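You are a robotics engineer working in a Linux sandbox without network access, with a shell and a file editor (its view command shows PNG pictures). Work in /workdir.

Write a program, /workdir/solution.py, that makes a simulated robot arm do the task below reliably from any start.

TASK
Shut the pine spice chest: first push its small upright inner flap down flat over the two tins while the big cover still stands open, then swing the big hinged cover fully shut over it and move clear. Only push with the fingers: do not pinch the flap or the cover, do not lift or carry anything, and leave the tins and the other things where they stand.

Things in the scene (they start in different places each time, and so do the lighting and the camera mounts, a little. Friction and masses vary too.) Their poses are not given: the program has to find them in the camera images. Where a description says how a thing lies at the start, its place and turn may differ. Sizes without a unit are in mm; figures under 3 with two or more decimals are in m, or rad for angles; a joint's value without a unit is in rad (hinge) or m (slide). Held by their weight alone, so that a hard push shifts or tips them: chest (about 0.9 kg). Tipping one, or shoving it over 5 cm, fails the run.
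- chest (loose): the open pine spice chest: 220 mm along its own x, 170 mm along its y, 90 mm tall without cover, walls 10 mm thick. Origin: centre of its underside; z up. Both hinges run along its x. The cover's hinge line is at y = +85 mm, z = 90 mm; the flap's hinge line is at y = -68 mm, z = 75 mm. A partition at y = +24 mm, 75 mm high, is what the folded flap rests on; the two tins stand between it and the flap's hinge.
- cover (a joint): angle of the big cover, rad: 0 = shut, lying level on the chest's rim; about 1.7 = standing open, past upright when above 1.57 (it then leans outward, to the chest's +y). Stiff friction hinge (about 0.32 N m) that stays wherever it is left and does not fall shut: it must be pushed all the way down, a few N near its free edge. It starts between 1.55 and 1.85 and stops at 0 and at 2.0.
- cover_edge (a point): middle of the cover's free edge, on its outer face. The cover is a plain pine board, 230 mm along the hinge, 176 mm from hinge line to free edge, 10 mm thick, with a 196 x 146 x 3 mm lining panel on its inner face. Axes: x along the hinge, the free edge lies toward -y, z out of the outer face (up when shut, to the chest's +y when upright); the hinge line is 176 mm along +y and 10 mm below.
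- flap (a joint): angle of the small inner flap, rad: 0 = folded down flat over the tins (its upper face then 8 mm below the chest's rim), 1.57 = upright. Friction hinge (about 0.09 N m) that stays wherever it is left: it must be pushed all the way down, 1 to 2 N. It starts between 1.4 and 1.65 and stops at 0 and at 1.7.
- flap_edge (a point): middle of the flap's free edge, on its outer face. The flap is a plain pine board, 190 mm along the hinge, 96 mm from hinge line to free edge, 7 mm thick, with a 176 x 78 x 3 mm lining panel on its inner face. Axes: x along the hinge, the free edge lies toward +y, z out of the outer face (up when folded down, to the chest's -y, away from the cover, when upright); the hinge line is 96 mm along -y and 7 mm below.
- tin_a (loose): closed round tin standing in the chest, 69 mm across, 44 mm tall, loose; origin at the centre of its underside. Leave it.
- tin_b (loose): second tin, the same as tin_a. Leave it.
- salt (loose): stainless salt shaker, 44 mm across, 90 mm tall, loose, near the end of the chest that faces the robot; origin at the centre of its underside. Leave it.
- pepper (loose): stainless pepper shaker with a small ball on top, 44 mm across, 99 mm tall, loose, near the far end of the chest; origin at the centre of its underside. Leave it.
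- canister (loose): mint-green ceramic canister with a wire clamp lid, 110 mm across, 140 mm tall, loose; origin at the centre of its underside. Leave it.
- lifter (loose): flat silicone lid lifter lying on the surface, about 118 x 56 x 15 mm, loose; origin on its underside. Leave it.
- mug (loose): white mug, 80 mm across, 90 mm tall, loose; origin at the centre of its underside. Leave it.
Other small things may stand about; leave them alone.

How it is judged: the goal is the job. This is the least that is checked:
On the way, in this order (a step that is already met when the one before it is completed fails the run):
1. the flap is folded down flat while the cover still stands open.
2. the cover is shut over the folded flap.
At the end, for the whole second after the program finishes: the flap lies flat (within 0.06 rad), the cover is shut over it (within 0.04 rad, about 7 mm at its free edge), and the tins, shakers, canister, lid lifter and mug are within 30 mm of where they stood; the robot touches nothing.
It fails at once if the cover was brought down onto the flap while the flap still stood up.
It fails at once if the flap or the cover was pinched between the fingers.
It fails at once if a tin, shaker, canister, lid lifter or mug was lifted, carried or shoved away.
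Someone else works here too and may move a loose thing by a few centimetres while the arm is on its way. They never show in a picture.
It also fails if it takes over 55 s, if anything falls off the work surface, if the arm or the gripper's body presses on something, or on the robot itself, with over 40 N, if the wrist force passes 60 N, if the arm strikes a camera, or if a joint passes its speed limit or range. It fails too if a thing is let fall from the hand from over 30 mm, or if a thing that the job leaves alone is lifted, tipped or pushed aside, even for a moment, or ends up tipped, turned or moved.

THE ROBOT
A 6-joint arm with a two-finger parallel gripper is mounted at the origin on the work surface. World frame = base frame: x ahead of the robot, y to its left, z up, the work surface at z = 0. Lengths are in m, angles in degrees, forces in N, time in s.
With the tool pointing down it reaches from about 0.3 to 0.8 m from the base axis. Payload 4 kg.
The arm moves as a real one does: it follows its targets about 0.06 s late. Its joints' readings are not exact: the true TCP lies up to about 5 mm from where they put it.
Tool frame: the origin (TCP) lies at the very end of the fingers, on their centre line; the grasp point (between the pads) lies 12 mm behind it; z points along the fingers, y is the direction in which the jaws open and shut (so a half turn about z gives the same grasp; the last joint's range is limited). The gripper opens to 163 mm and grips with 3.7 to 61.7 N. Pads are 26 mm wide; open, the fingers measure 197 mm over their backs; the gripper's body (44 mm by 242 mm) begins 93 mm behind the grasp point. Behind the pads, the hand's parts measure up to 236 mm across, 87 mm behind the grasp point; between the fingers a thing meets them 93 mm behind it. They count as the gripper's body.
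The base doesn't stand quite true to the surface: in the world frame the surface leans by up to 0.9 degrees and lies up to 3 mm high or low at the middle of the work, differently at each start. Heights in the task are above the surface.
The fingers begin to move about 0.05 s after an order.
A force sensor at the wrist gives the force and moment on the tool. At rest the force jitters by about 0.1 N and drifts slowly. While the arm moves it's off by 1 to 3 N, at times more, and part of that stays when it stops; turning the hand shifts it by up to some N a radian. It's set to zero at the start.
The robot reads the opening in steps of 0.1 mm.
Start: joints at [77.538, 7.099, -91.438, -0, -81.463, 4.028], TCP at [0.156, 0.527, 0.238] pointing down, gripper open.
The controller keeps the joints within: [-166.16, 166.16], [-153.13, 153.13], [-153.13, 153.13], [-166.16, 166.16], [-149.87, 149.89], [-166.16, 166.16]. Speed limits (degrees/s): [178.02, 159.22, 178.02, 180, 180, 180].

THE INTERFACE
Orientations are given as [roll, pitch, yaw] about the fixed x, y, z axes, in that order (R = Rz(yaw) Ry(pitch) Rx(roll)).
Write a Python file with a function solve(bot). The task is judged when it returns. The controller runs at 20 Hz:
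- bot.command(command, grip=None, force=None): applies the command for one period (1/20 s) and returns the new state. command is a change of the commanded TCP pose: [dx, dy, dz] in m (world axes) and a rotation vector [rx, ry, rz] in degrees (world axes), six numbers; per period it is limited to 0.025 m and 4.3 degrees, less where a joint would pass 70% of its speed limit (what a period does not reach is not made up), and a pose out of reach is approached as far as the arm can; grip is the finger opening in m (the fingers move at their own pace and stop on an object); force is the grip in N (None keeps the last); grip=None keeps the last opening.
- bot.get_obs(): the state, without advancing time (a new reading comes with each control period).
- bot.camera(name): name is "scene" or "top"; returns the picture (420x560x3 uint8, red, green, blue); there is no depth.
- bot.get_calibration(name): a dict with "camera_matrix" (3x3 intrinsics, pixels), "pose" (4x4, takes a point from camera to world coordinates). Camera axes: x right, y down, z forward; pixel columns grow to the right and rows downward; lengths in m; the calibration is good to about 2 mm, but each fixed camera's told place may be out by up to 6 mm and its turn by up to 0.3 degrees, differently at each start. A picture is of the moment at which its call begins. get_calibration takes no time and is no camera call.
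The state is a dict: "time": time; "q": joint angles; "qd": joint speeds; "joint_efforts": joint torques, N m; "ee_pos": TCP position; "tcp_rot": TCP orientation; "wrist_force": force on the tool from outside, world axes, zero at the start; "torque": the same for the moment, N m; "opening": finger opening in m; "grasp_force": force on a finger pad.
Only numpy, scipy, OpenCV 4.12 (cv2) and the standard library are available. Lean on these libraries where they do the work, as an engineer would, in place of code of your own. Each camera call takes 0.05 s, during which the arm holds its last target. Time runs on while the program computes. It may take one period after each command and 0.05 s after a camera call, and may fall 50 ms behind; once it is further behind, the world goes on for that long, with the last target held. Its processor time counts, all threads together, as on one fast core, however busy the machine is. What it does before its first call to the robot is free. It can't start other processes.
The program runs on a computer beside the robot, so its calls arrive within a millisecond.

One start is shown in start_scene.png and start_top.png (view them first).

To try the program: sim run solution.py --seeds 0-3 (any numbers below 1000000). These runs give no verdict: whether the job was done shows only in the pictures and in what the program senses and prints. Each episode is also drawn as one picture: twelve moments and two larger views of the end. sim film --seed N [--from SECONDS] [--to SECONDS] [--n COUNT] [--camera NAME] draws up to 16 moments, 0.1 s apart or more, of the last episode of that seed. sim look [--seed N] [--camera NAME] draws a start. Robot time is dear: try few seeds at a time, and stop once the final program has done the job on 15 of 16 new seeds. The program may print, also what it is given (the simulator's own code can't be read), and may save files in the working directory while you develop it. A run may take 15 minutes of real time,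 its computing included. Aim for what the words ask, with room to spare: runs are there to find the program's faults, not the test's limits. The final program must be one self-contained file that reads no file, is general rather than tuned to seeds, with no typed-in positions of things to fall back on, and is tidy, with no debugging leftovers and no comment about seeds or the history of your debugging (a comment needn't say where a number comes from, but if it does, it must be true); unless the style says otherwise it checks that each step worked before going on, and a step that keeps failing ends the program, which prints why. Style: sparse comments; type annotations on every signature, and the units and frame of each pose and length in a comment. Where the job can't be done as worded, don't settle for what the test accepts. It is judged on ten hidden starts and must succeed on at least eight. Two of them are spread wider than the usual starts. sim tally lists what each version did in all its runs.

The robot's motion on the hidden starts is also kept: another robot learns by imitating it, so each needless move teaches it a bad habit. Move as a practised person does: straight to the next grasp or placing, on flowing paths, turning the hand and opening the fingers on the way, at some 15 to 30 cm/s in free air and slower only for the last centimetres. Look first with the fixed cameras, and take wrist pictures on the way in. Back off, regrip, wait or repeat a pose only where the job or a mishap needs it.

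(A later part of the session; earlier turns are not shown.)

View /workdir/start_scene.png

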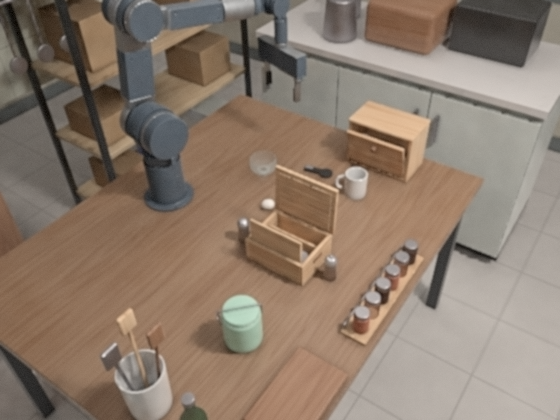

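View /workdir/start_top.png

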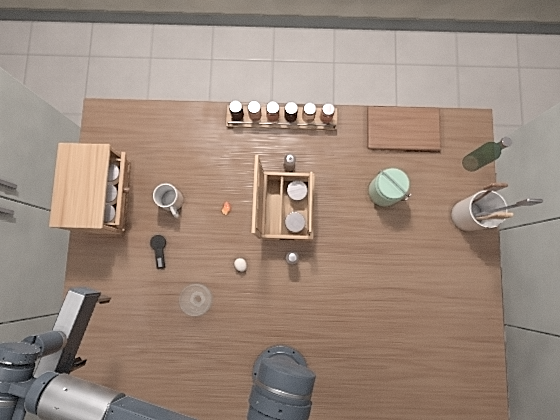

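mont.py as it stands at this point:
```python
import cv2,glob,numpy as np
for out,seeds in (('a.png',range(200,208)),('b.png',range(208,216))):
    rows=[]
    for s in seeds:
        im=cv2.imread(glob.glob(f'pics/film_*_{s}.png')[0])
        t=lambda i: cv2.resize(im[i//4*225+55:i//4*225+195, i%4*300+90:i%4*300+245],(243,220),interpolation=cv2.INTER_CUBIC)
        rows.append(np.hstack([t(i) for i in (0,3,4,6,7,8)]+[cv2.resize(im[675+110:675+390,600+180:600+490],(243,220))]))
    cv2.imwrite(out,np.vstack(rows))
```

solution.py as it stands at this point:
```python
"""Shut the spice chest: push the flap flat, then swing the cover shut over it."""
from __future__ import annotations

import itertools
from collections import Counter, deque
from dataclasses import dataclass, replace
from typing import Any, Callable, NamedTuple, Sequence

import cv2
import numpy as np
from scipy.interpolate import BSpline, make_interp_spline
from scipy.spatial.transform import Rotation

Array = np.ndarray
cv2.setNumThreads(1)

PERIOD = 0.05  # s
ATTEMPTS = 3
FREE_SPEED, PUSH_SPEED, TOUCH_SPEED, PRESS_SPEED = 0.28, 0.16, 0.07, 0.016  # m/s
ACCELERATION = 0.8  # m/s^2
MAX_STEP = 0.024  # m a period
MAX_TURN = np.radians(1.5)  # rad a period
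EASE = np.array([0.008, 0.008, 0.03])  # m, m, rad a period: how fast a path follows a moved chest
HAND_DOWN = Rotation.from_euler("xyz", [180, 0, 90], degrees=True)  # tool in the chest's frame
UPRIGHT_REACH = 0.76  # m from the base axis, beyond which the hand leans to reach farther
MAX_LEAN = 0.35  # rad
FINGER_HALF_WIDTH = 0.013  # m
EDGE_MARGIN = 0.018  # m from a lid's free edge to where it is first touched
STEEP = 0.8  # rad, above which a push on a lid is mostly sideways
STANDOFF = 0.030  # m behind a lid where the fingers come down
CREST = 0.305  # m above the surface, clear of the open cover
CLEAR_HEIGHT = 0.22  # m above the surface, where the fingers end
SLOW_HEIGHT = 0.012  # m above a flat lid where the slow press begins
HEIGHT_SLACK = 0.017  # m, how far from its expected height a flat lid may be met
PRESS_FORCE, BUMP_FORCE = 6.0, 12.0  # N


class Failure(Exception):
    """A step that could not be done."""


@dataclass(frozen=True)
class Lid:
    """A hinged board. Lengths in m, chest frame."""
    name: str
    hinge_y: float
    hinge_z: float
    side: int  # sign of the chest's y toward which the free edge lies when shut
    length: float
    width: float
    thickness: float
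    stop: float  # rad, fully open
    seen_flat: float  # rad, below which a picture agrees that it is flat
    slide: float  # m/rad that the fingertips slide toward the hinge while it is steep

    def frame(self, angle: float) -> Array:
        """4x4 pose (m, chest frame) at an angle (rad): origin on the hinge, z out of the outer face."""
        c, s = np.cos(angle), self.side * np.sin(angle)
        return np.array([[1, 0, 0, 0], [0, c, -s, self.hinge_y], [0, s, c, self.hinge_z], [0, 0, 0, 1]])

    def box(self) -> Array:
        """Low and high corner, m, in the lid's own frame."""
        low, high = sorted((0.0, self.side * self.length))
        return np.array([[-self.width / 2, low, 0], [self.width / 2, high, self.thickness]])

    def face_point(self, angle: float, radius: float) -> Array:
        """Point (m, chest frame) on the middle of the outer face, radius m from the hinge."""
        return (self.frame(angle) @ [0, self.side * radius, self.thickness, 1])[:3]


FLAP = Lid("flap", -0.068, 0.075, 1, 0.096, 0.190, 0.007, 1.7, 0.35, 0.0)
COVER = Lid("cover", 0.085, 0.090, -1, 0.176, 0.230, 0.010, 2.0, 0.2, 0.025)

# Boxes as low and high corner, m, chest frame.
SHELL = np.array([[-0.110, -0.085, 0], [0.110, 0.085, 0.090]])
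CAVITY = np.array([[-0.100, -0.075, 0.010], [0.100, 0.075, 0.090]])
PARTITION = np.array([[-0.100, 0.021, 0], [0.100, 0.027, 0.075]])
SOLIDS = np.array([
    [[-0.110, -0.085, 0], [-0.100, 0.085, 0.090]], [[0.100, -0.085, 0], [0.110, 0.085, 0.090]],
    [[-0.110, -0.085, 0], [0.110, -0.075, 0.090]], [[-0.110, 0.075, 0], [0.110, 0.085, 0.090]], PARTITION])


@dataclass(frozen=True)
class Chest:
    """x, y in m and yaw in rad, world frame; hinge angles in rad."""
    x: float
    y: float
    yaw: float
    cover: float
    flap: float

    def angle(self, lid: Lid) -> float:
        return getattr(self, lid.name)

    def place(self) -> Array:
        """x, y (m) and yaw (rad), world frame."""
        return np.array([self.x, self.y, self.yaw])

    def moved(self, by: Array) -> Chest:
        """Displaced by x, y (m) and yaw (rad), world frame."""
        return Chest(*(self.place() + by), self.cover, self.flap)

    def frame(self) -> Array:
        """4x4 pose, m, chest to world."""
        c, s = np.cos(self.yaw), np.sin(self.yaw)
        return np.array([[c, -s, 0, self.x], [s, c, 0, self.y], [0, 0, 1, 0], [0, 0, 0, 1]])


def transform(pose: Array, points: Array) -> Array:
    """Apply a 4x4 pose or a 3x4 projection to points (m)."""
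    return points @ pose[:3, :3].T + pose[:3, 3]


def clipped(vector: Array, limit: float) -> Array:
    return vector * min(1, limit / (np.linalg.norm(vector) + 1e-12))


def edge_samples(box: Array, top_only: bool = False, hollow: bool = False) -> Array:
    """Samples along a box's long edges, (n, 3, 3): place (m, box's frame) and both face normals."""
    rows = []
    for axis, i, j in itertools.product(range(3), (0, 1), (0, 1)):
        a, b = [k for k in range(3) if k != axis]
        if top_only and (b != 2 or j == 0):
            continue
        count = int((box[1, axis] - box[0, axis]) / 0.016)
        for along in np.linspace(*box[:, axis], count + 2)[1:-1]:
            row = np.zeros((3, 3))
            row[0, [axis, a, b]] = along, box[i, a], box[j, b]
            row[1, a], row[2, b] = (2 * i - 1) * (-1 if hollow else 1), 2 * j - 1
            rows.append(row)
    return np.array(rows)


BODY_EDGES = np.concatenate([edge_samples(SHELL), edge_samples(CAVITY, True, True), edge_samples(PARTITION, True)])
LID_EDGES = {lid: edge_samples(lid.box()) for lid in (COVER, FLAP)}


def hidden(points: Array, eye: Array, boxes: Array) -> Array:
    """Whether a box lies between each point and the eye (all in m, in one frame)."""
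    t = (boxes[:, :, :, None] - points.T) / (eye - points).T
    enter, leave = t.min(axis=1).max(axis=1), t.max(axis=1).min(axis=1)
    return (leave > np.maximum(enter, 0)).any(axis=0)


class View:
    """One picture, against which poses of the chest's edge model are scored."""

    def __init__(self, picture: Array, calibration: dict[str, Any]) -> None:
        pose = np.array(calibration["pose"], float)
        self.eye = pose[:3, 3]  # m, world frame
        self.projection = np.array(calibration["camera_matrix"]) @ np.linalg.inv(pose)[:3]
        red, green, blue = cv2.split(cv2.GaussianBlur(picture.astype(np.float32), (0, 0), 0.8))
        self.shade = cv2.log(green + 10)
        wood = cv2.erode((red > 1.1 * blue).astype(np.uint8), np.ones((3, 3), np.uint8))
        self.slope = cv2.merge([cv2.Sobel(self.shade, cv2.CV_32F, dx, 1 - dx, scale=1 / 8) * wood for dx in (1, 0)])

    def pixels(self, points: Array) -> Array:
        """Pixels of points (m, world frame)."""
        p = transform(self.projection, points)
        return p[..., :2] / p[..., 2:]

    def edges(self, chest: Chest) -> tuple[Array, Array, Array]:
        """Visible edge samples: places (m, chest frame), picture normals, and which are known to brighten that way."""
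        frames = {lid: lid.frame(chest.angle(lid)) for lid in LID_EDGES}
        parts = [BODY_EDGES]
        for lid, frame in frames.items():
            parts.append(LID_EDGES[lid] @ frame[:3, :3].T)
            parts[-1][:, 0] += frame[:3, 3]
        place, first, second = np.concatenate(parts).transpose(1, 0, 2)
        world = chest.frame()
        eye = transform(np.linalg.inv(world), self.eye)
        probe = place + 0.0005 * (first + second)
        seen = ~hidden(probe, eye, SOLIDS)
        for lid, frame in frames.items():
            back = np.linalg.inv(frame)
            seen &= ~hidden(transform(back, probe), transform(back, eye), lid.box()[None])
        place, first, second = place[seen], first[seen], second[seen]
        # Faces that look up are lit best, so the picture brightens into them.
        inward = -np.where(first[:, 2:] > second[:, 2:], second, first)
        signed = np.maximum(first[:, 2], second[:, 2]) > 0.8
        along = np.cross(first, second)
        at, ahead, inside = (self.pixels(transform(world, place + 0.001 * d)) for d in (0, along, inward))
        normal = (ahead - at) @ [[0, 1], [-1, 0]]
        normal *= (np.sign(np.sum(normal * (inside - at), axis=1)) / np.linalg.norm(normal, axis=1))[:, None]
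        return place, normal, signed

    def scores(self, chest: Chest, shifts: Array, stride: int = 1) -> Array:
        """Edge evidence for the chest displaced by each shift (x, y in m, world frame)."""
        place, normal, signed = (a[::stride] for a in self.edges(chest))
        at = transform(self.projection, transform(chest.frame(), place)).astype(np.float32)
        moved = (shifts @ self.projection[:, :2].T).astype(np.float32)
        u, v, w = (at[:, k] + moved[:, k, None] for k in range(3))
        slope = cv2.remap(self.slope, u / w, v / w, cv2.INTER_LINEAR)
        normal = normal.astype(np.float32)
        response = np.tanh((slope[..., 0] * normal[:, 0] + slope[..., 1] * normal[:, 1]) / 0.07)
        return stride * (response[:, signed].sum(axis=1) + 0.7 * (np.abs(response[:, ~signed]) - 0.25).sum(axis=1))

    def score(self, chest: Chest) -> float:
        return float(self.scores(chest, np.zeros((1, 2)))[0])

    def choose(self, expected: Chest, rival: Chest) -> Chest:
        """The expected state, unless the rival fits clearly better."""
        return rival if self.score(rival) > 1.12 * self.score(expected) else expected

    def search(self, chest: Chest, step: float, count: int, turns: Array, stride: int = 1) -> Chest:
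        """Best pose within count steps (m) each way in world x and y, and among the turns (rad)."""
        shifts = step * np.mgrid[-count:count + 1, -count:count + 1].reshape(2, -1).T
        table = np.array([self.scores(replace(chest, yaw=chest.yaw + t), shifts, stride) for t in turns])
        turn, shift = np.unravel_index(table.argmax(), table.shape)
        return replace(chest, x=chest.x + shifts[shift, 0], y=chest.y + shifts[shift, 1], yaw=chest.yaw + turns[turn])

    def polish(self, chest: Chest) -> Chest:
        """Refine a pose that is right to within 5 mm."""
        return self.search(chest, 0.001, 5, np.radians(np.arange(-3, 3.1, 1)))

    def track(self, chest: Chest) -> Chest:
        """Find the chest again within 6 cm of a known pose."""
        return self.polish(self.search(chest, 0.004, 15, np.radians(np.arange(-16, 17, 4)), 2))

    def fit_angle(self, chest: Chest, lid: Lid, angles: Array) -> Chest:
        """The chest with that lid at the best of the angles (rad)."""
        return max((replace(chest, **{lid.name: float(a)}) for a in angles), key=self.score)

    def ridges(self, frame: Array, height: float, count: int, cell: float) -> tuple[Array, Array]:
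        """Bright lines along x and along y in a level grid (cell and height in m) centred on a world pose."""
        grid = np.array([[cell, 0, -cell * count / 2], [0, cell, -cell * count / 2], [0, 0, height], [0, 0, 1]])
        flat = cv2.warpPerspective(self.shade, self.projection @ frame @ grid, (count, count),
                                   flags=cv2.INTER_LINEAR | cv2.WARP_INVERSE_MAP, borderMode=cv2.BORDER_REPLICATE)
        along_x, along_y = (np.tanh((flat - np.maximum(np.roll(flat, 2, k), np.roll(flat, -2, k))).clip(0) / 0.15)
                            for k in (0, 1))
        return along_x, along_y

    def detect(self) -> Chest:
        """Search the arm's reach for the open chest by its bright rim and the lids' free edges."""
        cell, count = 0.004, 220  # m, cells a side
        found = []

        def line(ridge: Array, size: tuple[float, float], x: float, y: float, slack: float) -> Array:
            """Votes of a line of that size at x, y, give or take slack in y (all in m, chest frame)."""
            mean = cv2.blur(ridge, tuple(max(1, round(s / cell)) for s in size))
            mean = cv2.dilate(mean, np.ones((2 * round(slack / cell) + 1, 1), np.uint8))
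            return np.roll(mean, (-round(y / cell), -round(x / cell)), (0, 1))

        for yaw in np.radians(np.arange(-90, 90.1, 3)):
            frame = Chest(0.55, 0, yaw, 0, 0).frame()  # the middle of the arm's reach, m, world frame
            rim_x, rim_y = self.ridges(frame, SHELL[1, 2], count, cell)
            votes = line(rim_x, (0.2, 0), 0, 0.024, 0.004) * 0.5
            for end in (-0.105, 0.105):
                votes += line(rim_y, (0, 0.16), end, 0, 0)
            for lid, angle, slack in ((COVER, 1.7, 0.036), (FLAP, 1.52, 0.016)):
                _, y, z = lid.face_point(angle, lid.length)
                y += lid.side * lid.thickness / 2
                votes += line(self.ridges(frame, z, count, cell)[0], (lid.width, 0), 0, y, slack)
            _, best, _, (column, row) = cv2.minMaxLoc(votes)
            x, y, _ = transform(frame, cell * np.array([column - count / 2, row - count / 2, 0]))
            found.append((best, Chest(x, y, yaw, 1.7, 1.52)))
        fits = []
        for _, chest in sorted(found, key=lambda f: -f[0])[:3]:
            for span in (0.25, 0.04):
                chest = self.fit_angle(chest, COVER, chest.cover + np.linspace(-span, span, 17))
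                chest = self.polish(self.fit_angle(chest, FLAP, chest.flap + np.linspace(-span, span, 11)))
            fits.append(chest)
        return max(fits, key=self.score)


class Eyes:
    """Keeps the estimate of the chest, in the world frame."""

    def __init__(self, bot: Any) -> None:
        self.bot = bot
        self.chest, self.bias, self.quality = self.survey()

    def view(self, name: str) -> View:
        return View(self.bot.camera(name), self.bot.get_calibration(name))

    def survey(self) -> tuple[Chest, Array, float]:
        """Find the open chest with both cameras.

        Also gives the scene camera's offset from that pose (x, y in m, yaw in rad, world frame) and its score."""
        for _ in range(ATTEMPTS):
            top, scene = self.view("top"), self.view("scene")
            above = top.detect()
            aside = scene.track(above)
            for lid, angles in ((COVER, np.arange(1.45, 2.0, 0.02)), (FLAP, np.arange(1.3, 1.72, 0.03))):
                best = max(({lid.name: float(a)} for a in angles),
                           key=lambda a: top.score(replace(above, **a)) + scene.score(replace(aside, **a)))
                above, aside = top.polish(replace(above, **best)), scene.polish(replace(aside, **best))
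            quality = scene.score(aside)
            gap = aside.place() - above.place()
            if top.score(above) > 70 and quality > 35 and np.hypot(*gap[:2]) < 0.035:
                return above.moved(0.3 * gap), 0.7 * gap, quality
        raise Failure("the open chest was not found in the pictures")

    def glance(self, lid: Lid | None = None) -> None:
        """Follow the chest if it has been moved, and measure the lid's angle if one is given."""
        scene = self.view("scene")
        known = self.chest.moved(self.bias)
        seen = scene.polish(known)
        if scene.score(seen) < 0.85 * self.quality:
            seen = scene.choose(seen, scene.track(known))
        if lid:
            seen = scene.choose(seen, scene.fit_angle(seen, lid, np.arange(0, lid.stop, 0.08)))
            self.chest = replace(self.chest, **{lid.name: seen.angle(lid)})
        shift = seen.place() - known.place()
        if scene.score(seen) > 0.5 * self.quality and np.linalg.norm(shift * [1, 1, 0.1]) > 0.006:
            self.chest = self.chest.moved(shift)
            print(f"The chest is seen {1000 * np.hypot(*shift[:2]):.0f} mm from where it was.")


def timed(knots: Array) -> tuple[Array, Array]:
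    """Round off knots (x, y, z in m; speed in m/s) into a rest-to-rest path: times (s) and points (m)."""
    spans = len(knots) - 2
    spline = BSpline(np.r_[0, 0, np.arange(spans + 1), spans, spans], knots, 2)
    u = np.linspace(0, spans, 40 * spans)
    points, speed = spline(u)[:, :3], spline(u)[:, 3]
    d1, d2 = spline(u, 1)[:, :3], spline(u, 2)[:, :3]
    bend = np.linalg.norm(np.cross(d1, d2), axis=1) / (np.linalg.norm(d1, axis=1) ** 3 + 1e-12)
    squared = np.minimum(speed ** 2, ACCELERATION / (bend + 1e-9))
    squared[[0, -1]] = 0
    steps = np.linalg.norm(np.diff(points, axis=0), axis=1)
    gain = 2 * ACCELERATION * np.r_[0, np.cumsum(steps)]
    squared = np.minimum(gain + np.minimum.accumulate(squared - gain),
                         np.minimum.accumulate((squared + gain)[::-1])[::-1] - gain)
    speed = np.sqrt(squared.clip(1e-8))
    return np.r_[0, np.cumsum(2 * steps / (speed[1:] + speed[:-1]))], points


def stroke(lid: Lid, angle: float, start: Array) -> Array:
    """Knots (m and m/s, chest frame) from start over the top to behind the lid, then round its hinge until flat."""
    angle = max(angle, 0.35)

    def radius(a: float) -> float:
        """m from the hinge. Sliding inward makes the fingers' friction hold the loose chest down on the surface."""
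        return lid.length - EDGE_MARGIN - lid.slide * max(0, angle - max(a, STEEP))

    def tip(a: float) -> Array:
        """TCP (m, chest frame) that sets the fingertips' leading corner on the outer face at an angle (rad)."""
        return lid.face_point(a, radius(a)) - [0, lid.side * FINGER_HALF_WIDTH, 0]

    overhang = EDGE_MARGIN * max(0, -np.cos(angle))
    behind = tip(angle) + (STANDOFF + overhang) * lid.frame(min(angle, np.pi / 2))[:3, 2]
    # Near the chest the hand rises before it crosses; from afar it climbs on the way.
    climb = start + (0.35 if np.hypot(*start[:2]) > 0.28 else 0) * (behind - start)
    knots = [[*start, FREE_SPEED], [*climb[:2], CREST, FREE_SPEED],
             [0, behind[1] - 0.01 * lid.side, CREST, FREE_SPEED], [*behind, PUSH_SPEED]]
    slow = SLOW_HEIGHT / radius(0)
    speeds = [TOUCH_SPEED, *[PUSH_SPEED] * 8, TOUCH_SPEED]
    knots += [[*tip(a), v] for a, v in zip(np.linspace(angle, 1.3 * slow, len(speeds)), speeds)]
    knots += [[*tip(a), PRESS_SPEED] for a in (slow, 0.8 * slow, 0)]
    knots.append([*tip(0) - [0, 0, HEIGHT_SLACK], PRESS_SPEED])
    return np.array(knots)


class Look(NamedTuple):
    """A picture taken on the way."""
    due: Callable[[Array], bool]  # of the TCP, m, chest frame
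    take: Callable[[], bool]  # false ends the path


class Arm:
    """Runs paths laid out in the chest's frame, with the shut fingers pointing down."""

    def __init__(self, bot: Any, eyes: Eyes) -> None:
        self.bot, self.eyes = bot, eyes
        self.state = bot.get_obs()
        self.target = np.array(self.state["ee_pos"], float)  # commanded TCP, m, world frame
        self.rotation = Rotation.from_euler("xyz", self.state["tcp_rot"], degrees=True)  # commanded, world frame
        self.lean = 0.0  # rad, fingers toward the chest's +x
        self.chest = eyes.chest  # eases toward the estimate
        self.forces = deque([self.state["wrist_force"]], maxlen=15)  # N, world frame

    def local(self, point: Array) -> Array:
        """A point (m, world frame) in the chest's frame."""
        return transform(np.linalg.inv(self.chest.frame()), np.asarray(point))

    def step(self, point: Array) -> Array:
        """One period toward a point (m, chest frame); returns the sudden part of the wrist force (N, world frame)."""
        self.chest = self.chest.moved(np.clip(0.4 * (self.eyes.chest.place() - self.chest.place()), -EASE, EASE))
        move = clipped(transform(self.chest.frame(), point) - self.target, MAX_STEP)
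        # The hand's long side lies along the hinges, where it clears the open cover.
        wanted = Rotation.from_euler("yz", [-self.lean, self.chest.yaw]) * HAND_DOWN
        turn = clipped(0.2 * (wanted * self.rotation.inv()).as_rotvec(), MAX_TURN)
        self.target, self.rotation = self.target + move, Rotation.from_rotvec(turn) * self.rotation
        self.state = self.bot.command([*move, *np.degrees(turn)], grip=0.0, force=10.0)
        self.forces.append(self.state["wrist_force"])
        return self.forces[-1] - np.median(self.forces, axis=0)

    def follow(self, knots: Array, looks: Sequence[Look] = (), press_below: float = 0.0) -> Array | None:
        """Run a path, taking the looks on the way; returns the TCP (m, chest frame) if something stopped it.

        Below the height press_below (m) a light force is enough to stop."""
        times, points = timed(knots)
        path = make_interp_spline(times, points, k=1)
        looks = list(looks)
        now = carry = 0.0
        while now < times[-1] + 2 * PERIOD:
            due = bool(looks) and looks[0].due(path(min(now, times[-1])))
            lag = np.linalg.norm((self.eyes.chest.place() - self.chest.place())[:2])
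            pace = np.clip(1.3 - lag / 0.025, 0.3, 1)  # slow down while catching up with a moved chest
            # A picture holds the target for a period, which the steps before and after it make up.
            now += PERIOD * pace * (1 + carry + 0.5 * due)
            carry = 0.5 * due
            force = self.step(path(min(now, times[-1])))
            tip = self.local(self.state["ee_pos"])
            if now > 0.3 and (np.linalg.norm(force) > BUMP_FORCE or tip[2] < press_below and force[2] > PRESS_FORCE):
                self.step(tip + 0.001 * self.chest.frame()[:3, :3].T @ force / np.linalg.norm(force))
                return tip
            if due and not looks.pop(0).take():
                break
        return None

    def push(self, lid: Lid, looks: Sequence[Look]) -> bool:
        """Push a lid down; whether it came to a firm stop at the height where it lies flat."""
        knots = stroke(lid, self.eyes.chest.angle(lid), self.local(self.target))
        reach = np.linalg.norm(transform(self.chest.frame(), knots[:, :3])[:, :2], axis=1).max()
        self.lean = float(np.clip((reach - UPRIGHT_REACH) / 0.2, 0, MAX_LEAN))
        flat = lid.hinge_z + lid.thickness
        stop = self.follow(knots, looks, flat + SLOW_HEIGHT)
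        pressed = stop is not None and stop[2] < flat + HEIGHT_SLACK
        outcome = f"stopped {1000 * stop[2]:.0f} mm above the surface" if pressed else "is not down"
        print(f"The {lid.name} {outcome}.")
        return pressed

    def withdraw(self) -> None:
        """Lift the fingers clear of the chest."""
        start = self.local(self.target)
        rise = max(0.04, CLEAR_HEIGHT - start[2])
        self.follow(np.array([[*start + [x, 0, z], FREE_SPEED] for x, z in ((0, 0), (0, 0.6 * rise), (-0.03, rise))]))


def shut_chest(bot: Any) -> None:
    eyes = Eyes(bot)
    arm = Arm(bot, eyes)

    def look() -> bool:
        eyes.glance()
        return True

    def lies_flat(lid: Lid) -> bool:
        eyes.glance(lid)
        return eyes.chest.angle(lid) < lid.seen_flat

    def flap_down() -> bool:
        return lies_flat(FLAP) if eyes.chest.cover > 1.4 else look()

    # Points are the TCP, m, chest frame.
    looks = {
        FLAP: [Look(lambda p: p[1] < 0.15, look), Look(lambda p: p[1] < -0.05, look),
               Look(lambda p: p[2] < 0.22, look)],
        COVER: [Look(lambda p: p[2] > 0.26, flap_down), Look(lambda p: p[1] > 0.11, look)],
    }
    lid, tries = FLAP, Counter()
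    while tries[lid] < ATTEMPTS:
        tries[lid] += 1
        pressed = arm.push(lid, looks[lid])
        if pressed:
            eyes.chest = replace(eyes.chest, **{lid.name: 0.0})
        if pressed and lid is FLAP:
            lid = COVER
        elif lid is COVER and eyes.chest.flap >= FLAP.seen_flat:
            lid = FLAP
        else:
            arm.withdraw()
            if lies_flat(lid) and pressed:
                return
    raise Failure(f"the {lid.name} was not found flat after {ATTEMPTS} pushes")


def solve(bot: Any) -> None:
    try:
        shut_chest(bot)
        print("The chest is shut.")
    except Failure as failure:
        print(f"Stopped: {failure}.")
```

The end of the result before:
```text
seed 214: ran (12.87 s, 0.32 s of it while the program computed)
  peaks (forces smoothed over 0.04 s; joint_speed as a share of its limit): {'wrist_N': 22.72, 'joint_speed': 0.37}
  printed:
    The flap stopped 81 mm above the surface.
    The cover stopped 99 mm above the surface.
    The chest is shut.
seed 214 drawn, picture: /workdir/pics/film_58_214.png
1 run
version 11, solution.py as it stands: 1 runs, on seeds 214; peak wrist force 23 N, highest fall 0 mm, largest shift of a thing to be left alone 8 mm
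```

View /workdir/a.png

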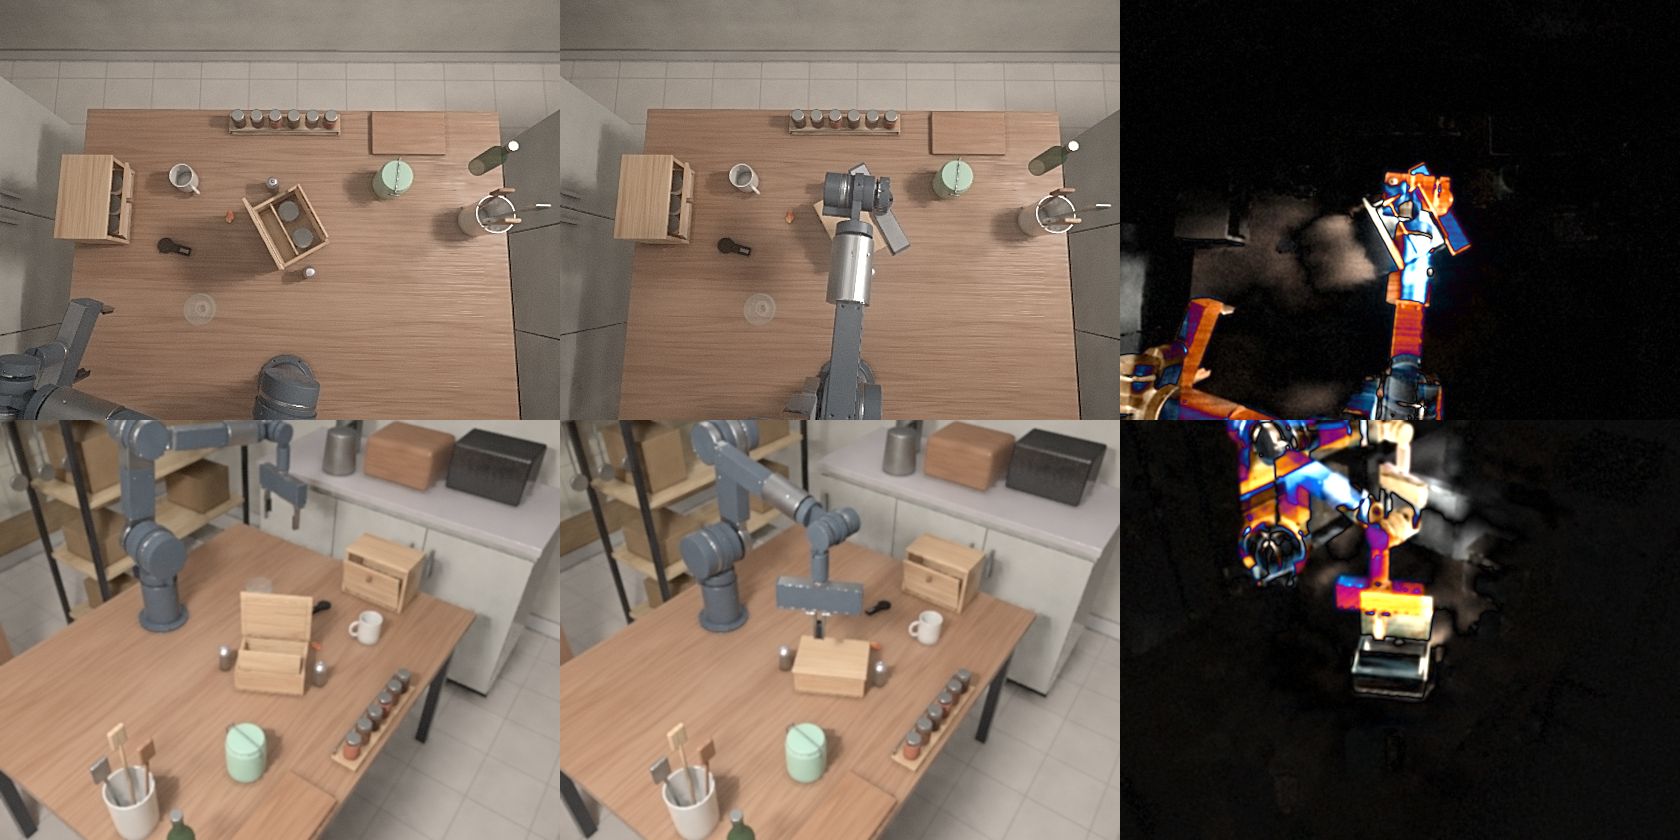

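```bash
cd /workdir; sim film --seed 214 --from 7.8 --to 10.8 --n 16; python3 - <<'E'
import cv2,glob,numpy as np,os
f=max(glob.glob('pics/part_*'),key=os.path.getmtime); im=cv2.imread(f); print(im.shape)
T=[im[i//4*225:i//4*225+225,i%4*300:i%4*300+300] for i in range(16)]
for i,t in enumerate(T):
    out=[]
    for xs in (slice(130,140),slice(150,160)):
        g=t[141:153,xs,1].astype(float).mean(1); d=np.clip(-np.diff(g),0,None)**2; out.append((d*np.arange(len(d))).sum()/d.sum())
    print('%.1f'%(7.8+.2*i),np.round(out,2))
U=[cv2.resize(t[85:160,110:185],None,fx=5,fy=5,interpolation=cv2.INTER_CUBIC) for t in T[:12]]
cv2.imwrite('a.png',np.vstack([np.hstack(U[i:i+4]) for i in (0,4,8)]))
E
```

View /workdir/a.png

```text
picture: /workdir/pics/part_2_214.png
(900, 1200, 3)
7.8 [2.29 3.86]
8.0 [2.3  3.87]
8.2 [2.59 4.36]
8.4 [3.29 4.88]
8.6 [3.27 4.9 ]
8.8 [3.27 4.89]
9.0 [3.3  4.88]
9.2 [3.29 4.9 ]
9.4 [3.31 4.91]
9.6 [3.26 4.88]
9.8 [3.3  4.89]
10.0 [3.29 4.91]
10.2 [3.27 4.92]
10.4 [3.29 4.91]
10.6 [3.29 4.89]
10.8 [3.34 4.91]
```

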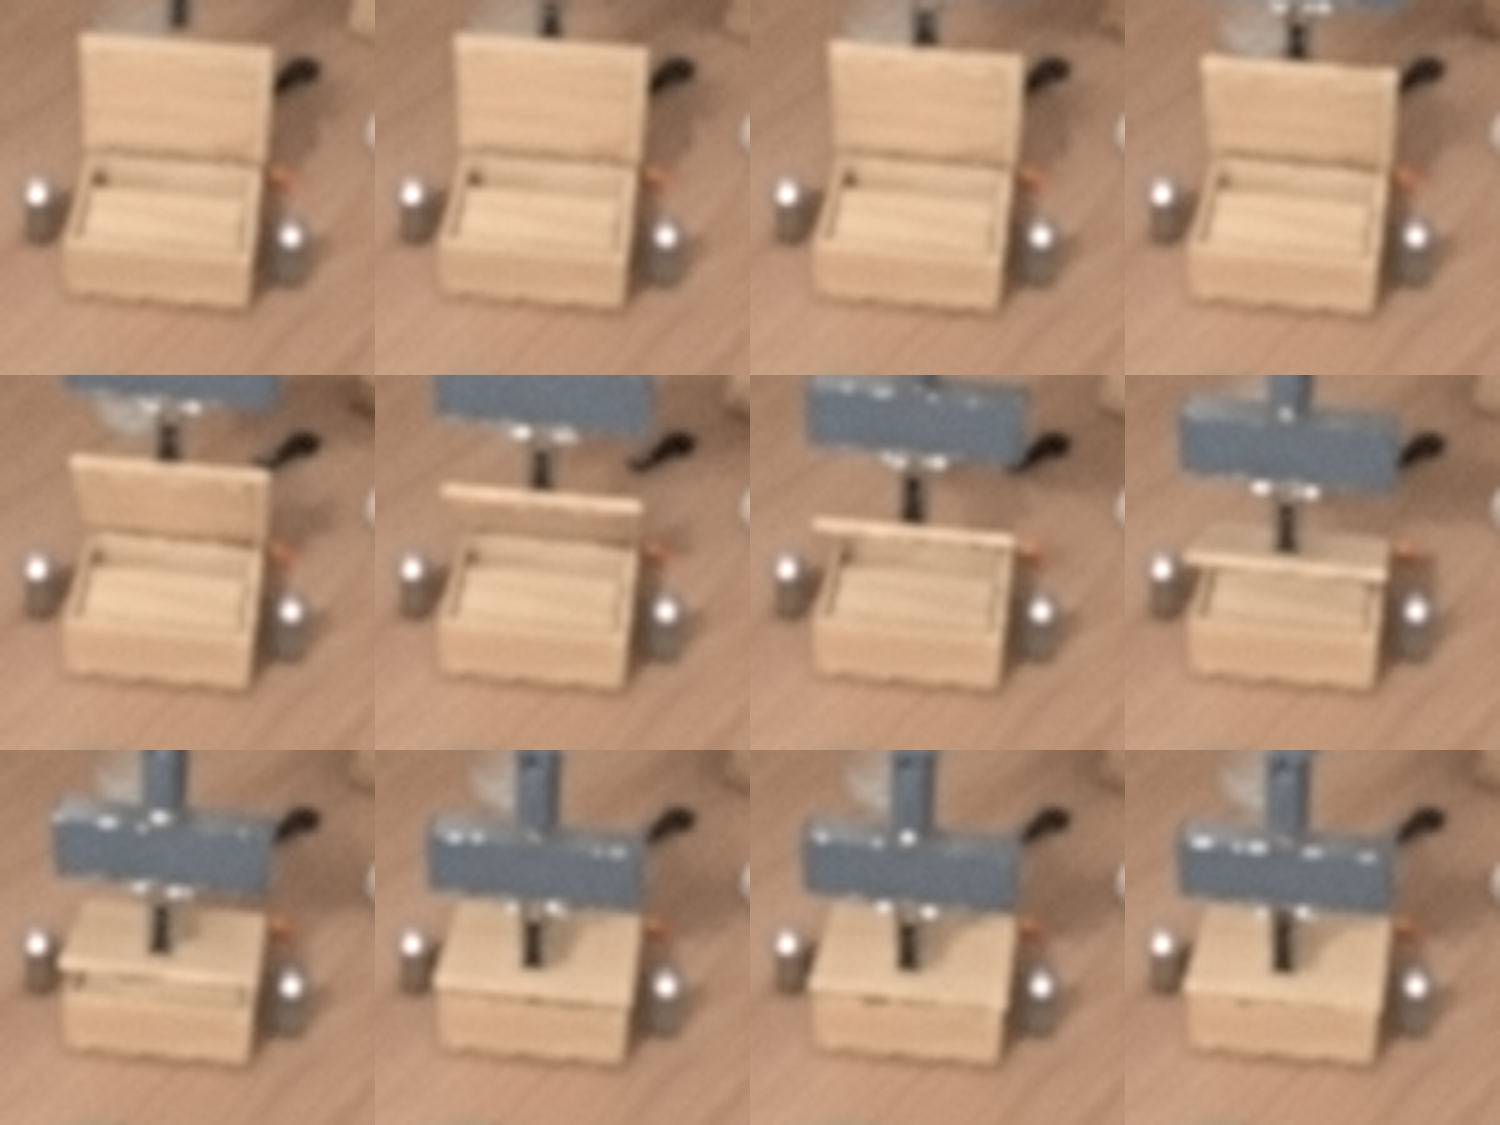

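```bash
cd /workdir; python3 - <<'E'
s=open('solution.py').read()
def rep(a,b):
    global s
    assert s.count(a)==1,a
    s=s.replace(a,b)
rep("[:3, 2]\n    # Near","[:3, 2] + [0, 0, GLIDE]\n    # Near")
rep("CREST = ","GLIDE = 0.010  # m that they sink over the standoff, so as to meet the lid on a downward slope\nCREST = ")
rep("0.2, 0.025)","0.2, 0.03)")
open('solution.py','w').write(s)
E
sim run solution.py --seeds 214 | grep -v drawn; sim tally | tail -1;  sim run solution.py --seeds 111 | grep -v drawn; sim tally | tail -1
```

```text
seed 214: ran (12.82 s, 0.32 s of it while the program computed)
  peaks (forces smoothed over 0.04 s; joint_speed as a share of its limit): {'wrist_N': 22.77, 'joint_speed': 0.37}
  printed:
    The flap stopped 81 mm above the surface.
    The cover stopped 99 mm above the surface.
    The chest is seen 5 mm from where it was.
    The chest is shut.
1 run
version 12, solution.py as it stands: 1 runs, on seeds 214; peak wrist force 23 N, highest fall 0 mm, largest shift of a thing to be left alone 1 mm
seed 111: ran (12.93 s, 0.33 s of it while the program computed)
  peaks (forces smoothed over 0.04 s; joint_speed as a share of its limit): {'wrist_N': 17.21, 'joint_speed': 0.3}
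  printed:
    The flap stopped 83 mm above the surface.
    The cover stopped 101 mm above the surface.
    The chest is shut.
1 run
version 12, solution.py as it stands: 2 runs, on seeds 111,214; peak wrist force 23 N, highest fall 0 mm, largest shift of a thing to be left alone 1 mm
```

```bash
cd /workdir; sim run solution.py --seeds 300-315 | grep -v "drawn\|printed" | sed 's/peaks (.*): //'; sim tally | tail -1; sed -i 's/range(200,208)/range(300,308)/; s/range(208,216)/range(308,316)/' mont.py; python3 mont.py; awk 'length>120' solution.py
```

View /workdir/a.png

View /workdir/b.png

```text
seed 300: ran (13.08 s, 0.33 s of it while the program computed)
  {'wrist_N': 18.83, 'joint_speed': 0.29}
    The flap stopped 80 mm above the surface.
    The cover stopped 98 mm above the surface.
    The chest is shut.
seed 301: ran (14.14 s, 0.34 s of it while the program computed)
  {'wrist_N': 17.75, 'joint_speed': 0.32}
    The flap stopped 76 mm above the surface.
    The cover stopped 94 mm above the surface.
    The chest is shut.
seed 302: ran (13.17 s, 0.33 s of it while the program computed)
  {'wrist_N': 21.0, 'joint_speed': 0.28}
    The flap stopped 80 mm above the surface.
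    The cover stopped 98 mm above the surface.
    The chest is shut.
seed 303: ran (13.33 s, 0.33 s of it while the program computed)
  {'wrist_N': 19.33, 'joint_speed': 0.27}
    The flap stopped 78 mm above the surface.
    The cover stopped 96 mm above the surface.
    The chest is shut.
seed 304: ran (12.67 s, 0.33 s of it while the program computed)
  {'wrist_N': 23.0, 'joint_speed': 0.3}
    The flap stopped 81 mm above the surface.
    The cover stopped 98 mm above the surface.
    The chest is shut.
seed 305: ran (12.67 s, 0.33 s of it while the program computed)
  {'wrist_N': 23.06, 'joint_speed': 0.32}
    The flap stopped 79 mm above the surface.
    The cover stopped 97 mm above the surface.
    The chest is shut.
seed 306: ran (12.62 s, 0.33 s of it while the program computed)
  {'wrist_N': 22.18, 'joint_speed': 0.31}
    The flap stopped 82 mm above the surface.
    The cover stopped 100 mm above the surface.
    The chest is shut.
seed 307: ran (13.22 s, 0.33 s of it while the program computed)
  {'wrist_N': 17.02, 'joint_speed': 0.35}
    The flap stopped 80 mm above the surface.
    The cover stopped 98 mm above the surface.
    The chest is seen 4 mm from where it was.
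    The chest is shut.
seed 308: ran (13.43 s, 0.33 s of it while the program computed)
  {'wrist_N': 23.47, 'joint_speed': 0.34}
    The flap stopped 78 mm above the surface.
    The cover stopped 96 mm above the surface.
    The chest is shut.
seed 309: ran (13.62 s, 0.33 s of it while the program computed)
  {'wrist_N': 21.08, 'joint_speed': 0.3}
    The flap stopped 78 mm above the surface.
    The cover stopped 95 mm above the surface.
    The chest is shut.
seed 310: ran (13.17 s, 0.33 s of it while the program computed)
  {'wrist_N': 21.43, 'joint_speed': 0.32}
    The flap stopped 79 mm above the surface.
    The cover stopped 97 mm above the surface.
    The chest is shut.
seed 311: ran (12.8 s, 0.35 s of it while the program computed)
  {'wrist_N': 25.09, 'joint_speed': 0.35}
    The flap stopped 81 mm above the surface.
    The cover stopped 99 mm above the surface.
    The chest is seen 7 mm from where it was.
    The chest is shut.
seed 312: ran (13.23 s, 0.38 s of it while the program computed)
  {'wrist_N': 16.39, 'joint_speed': 0.29}
    The flap stopped 80 mm above the surface.
    The cover stopped 98 mm above the surface.
    The chest is shut.
seed 313: ran (13.45 s, 0.35 s of it while the program computed)
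  {'wrist_N': 20.57, 'joint_speed': 0.29}
    The flap stopped 79 mm above the surface.
    The cover stopped 97 mm above the surface.
    The chest is shut.
seed 314: ran (12.74 s, 0.34 s of it while the program computed)
  {'wrist_N': 25.45, 'joint_speed': 0.32}
    The flap stopped 78 mm above the surface.
    The cover stopped 97 mm above the surface.
    The chest is shut.
seed 315: ran (13.04 s, 0.34 s of it while the program computed)
  {'wrist_N': 15.83, 'joint_speed': 0.34}
    The flap stopped 81 mm above the surface.
    The cover stopped 99 mm above the surface.
    The chest is shut.
16 run
version 12, solution.py as it stands: 18 runs, on seeds 111,214,300-315; peak wrist force 25 N, highest fall 0 mm, largest shift of a thing to be left alone 4 mm
```

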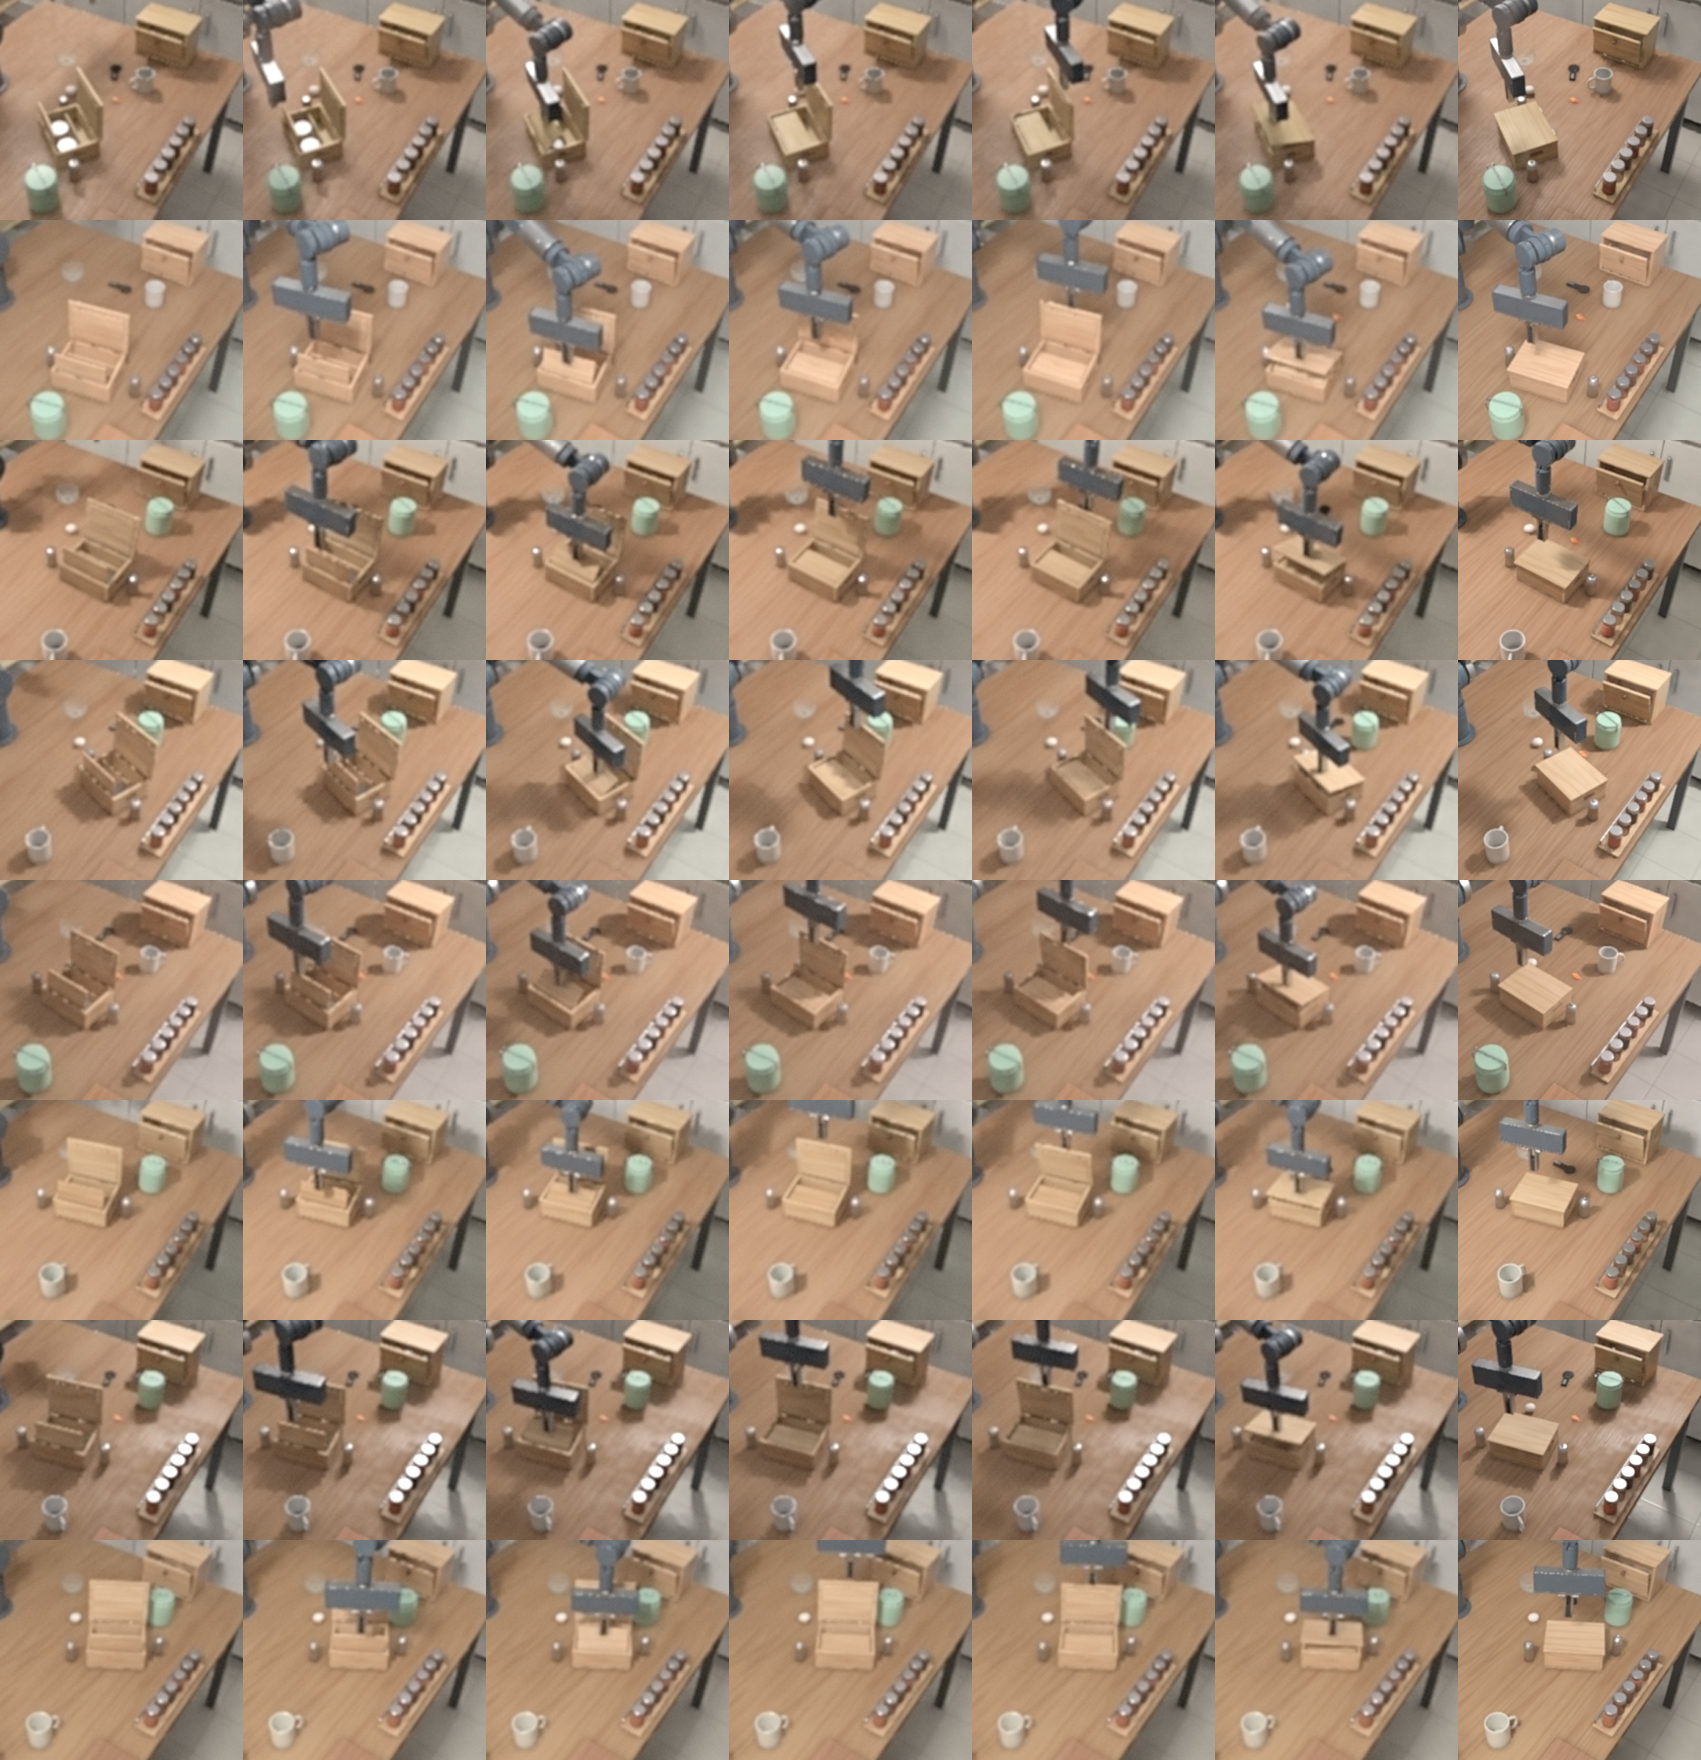

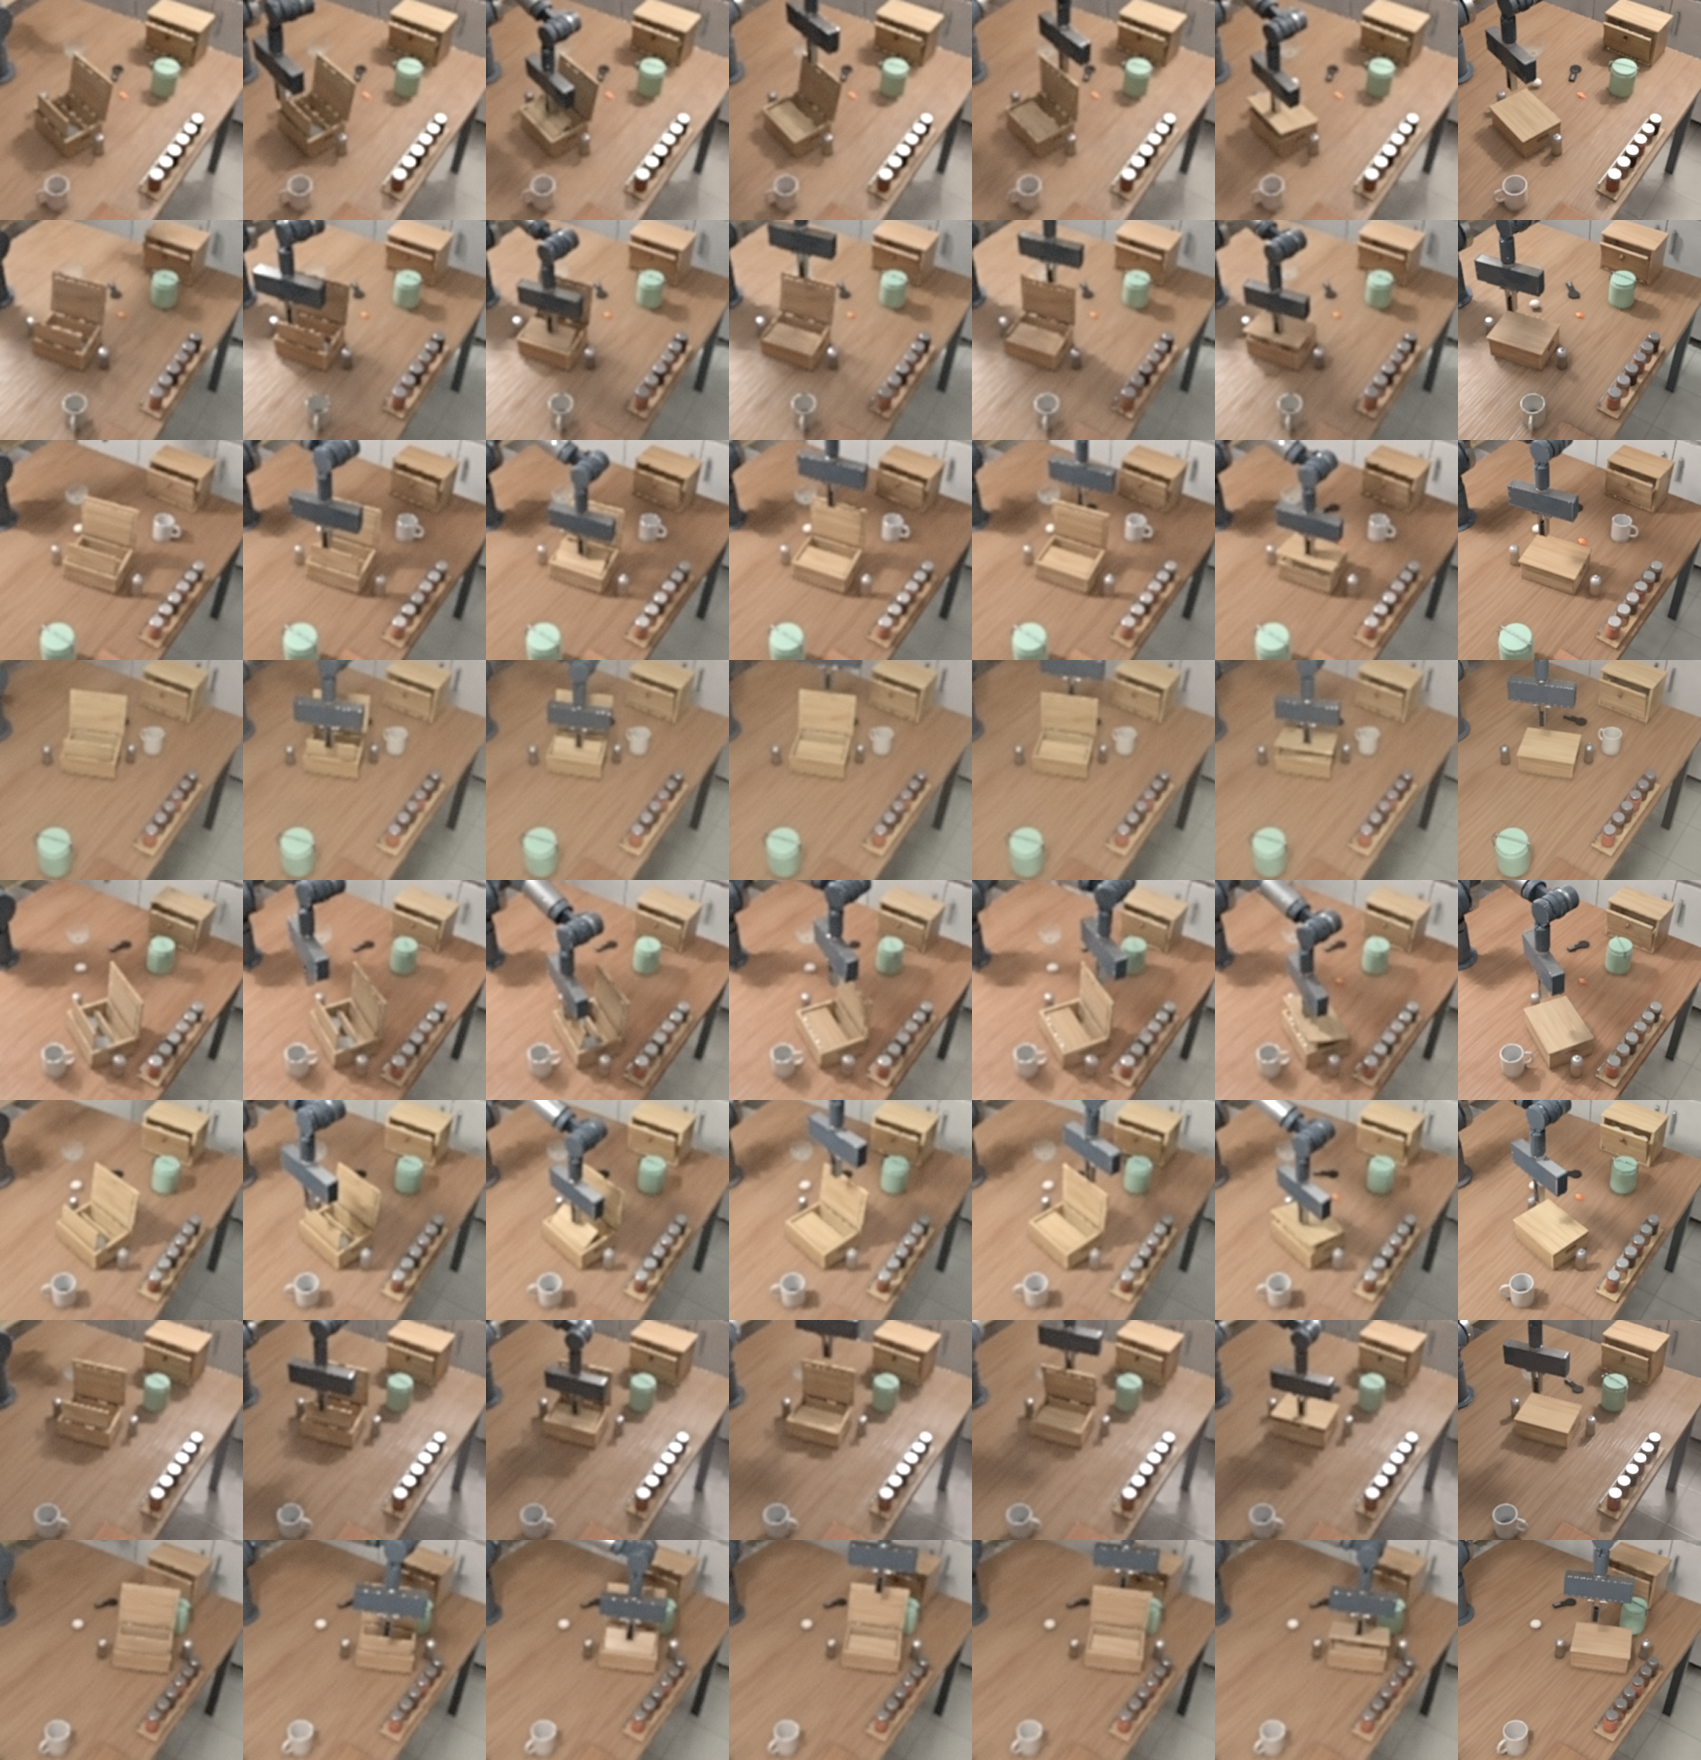

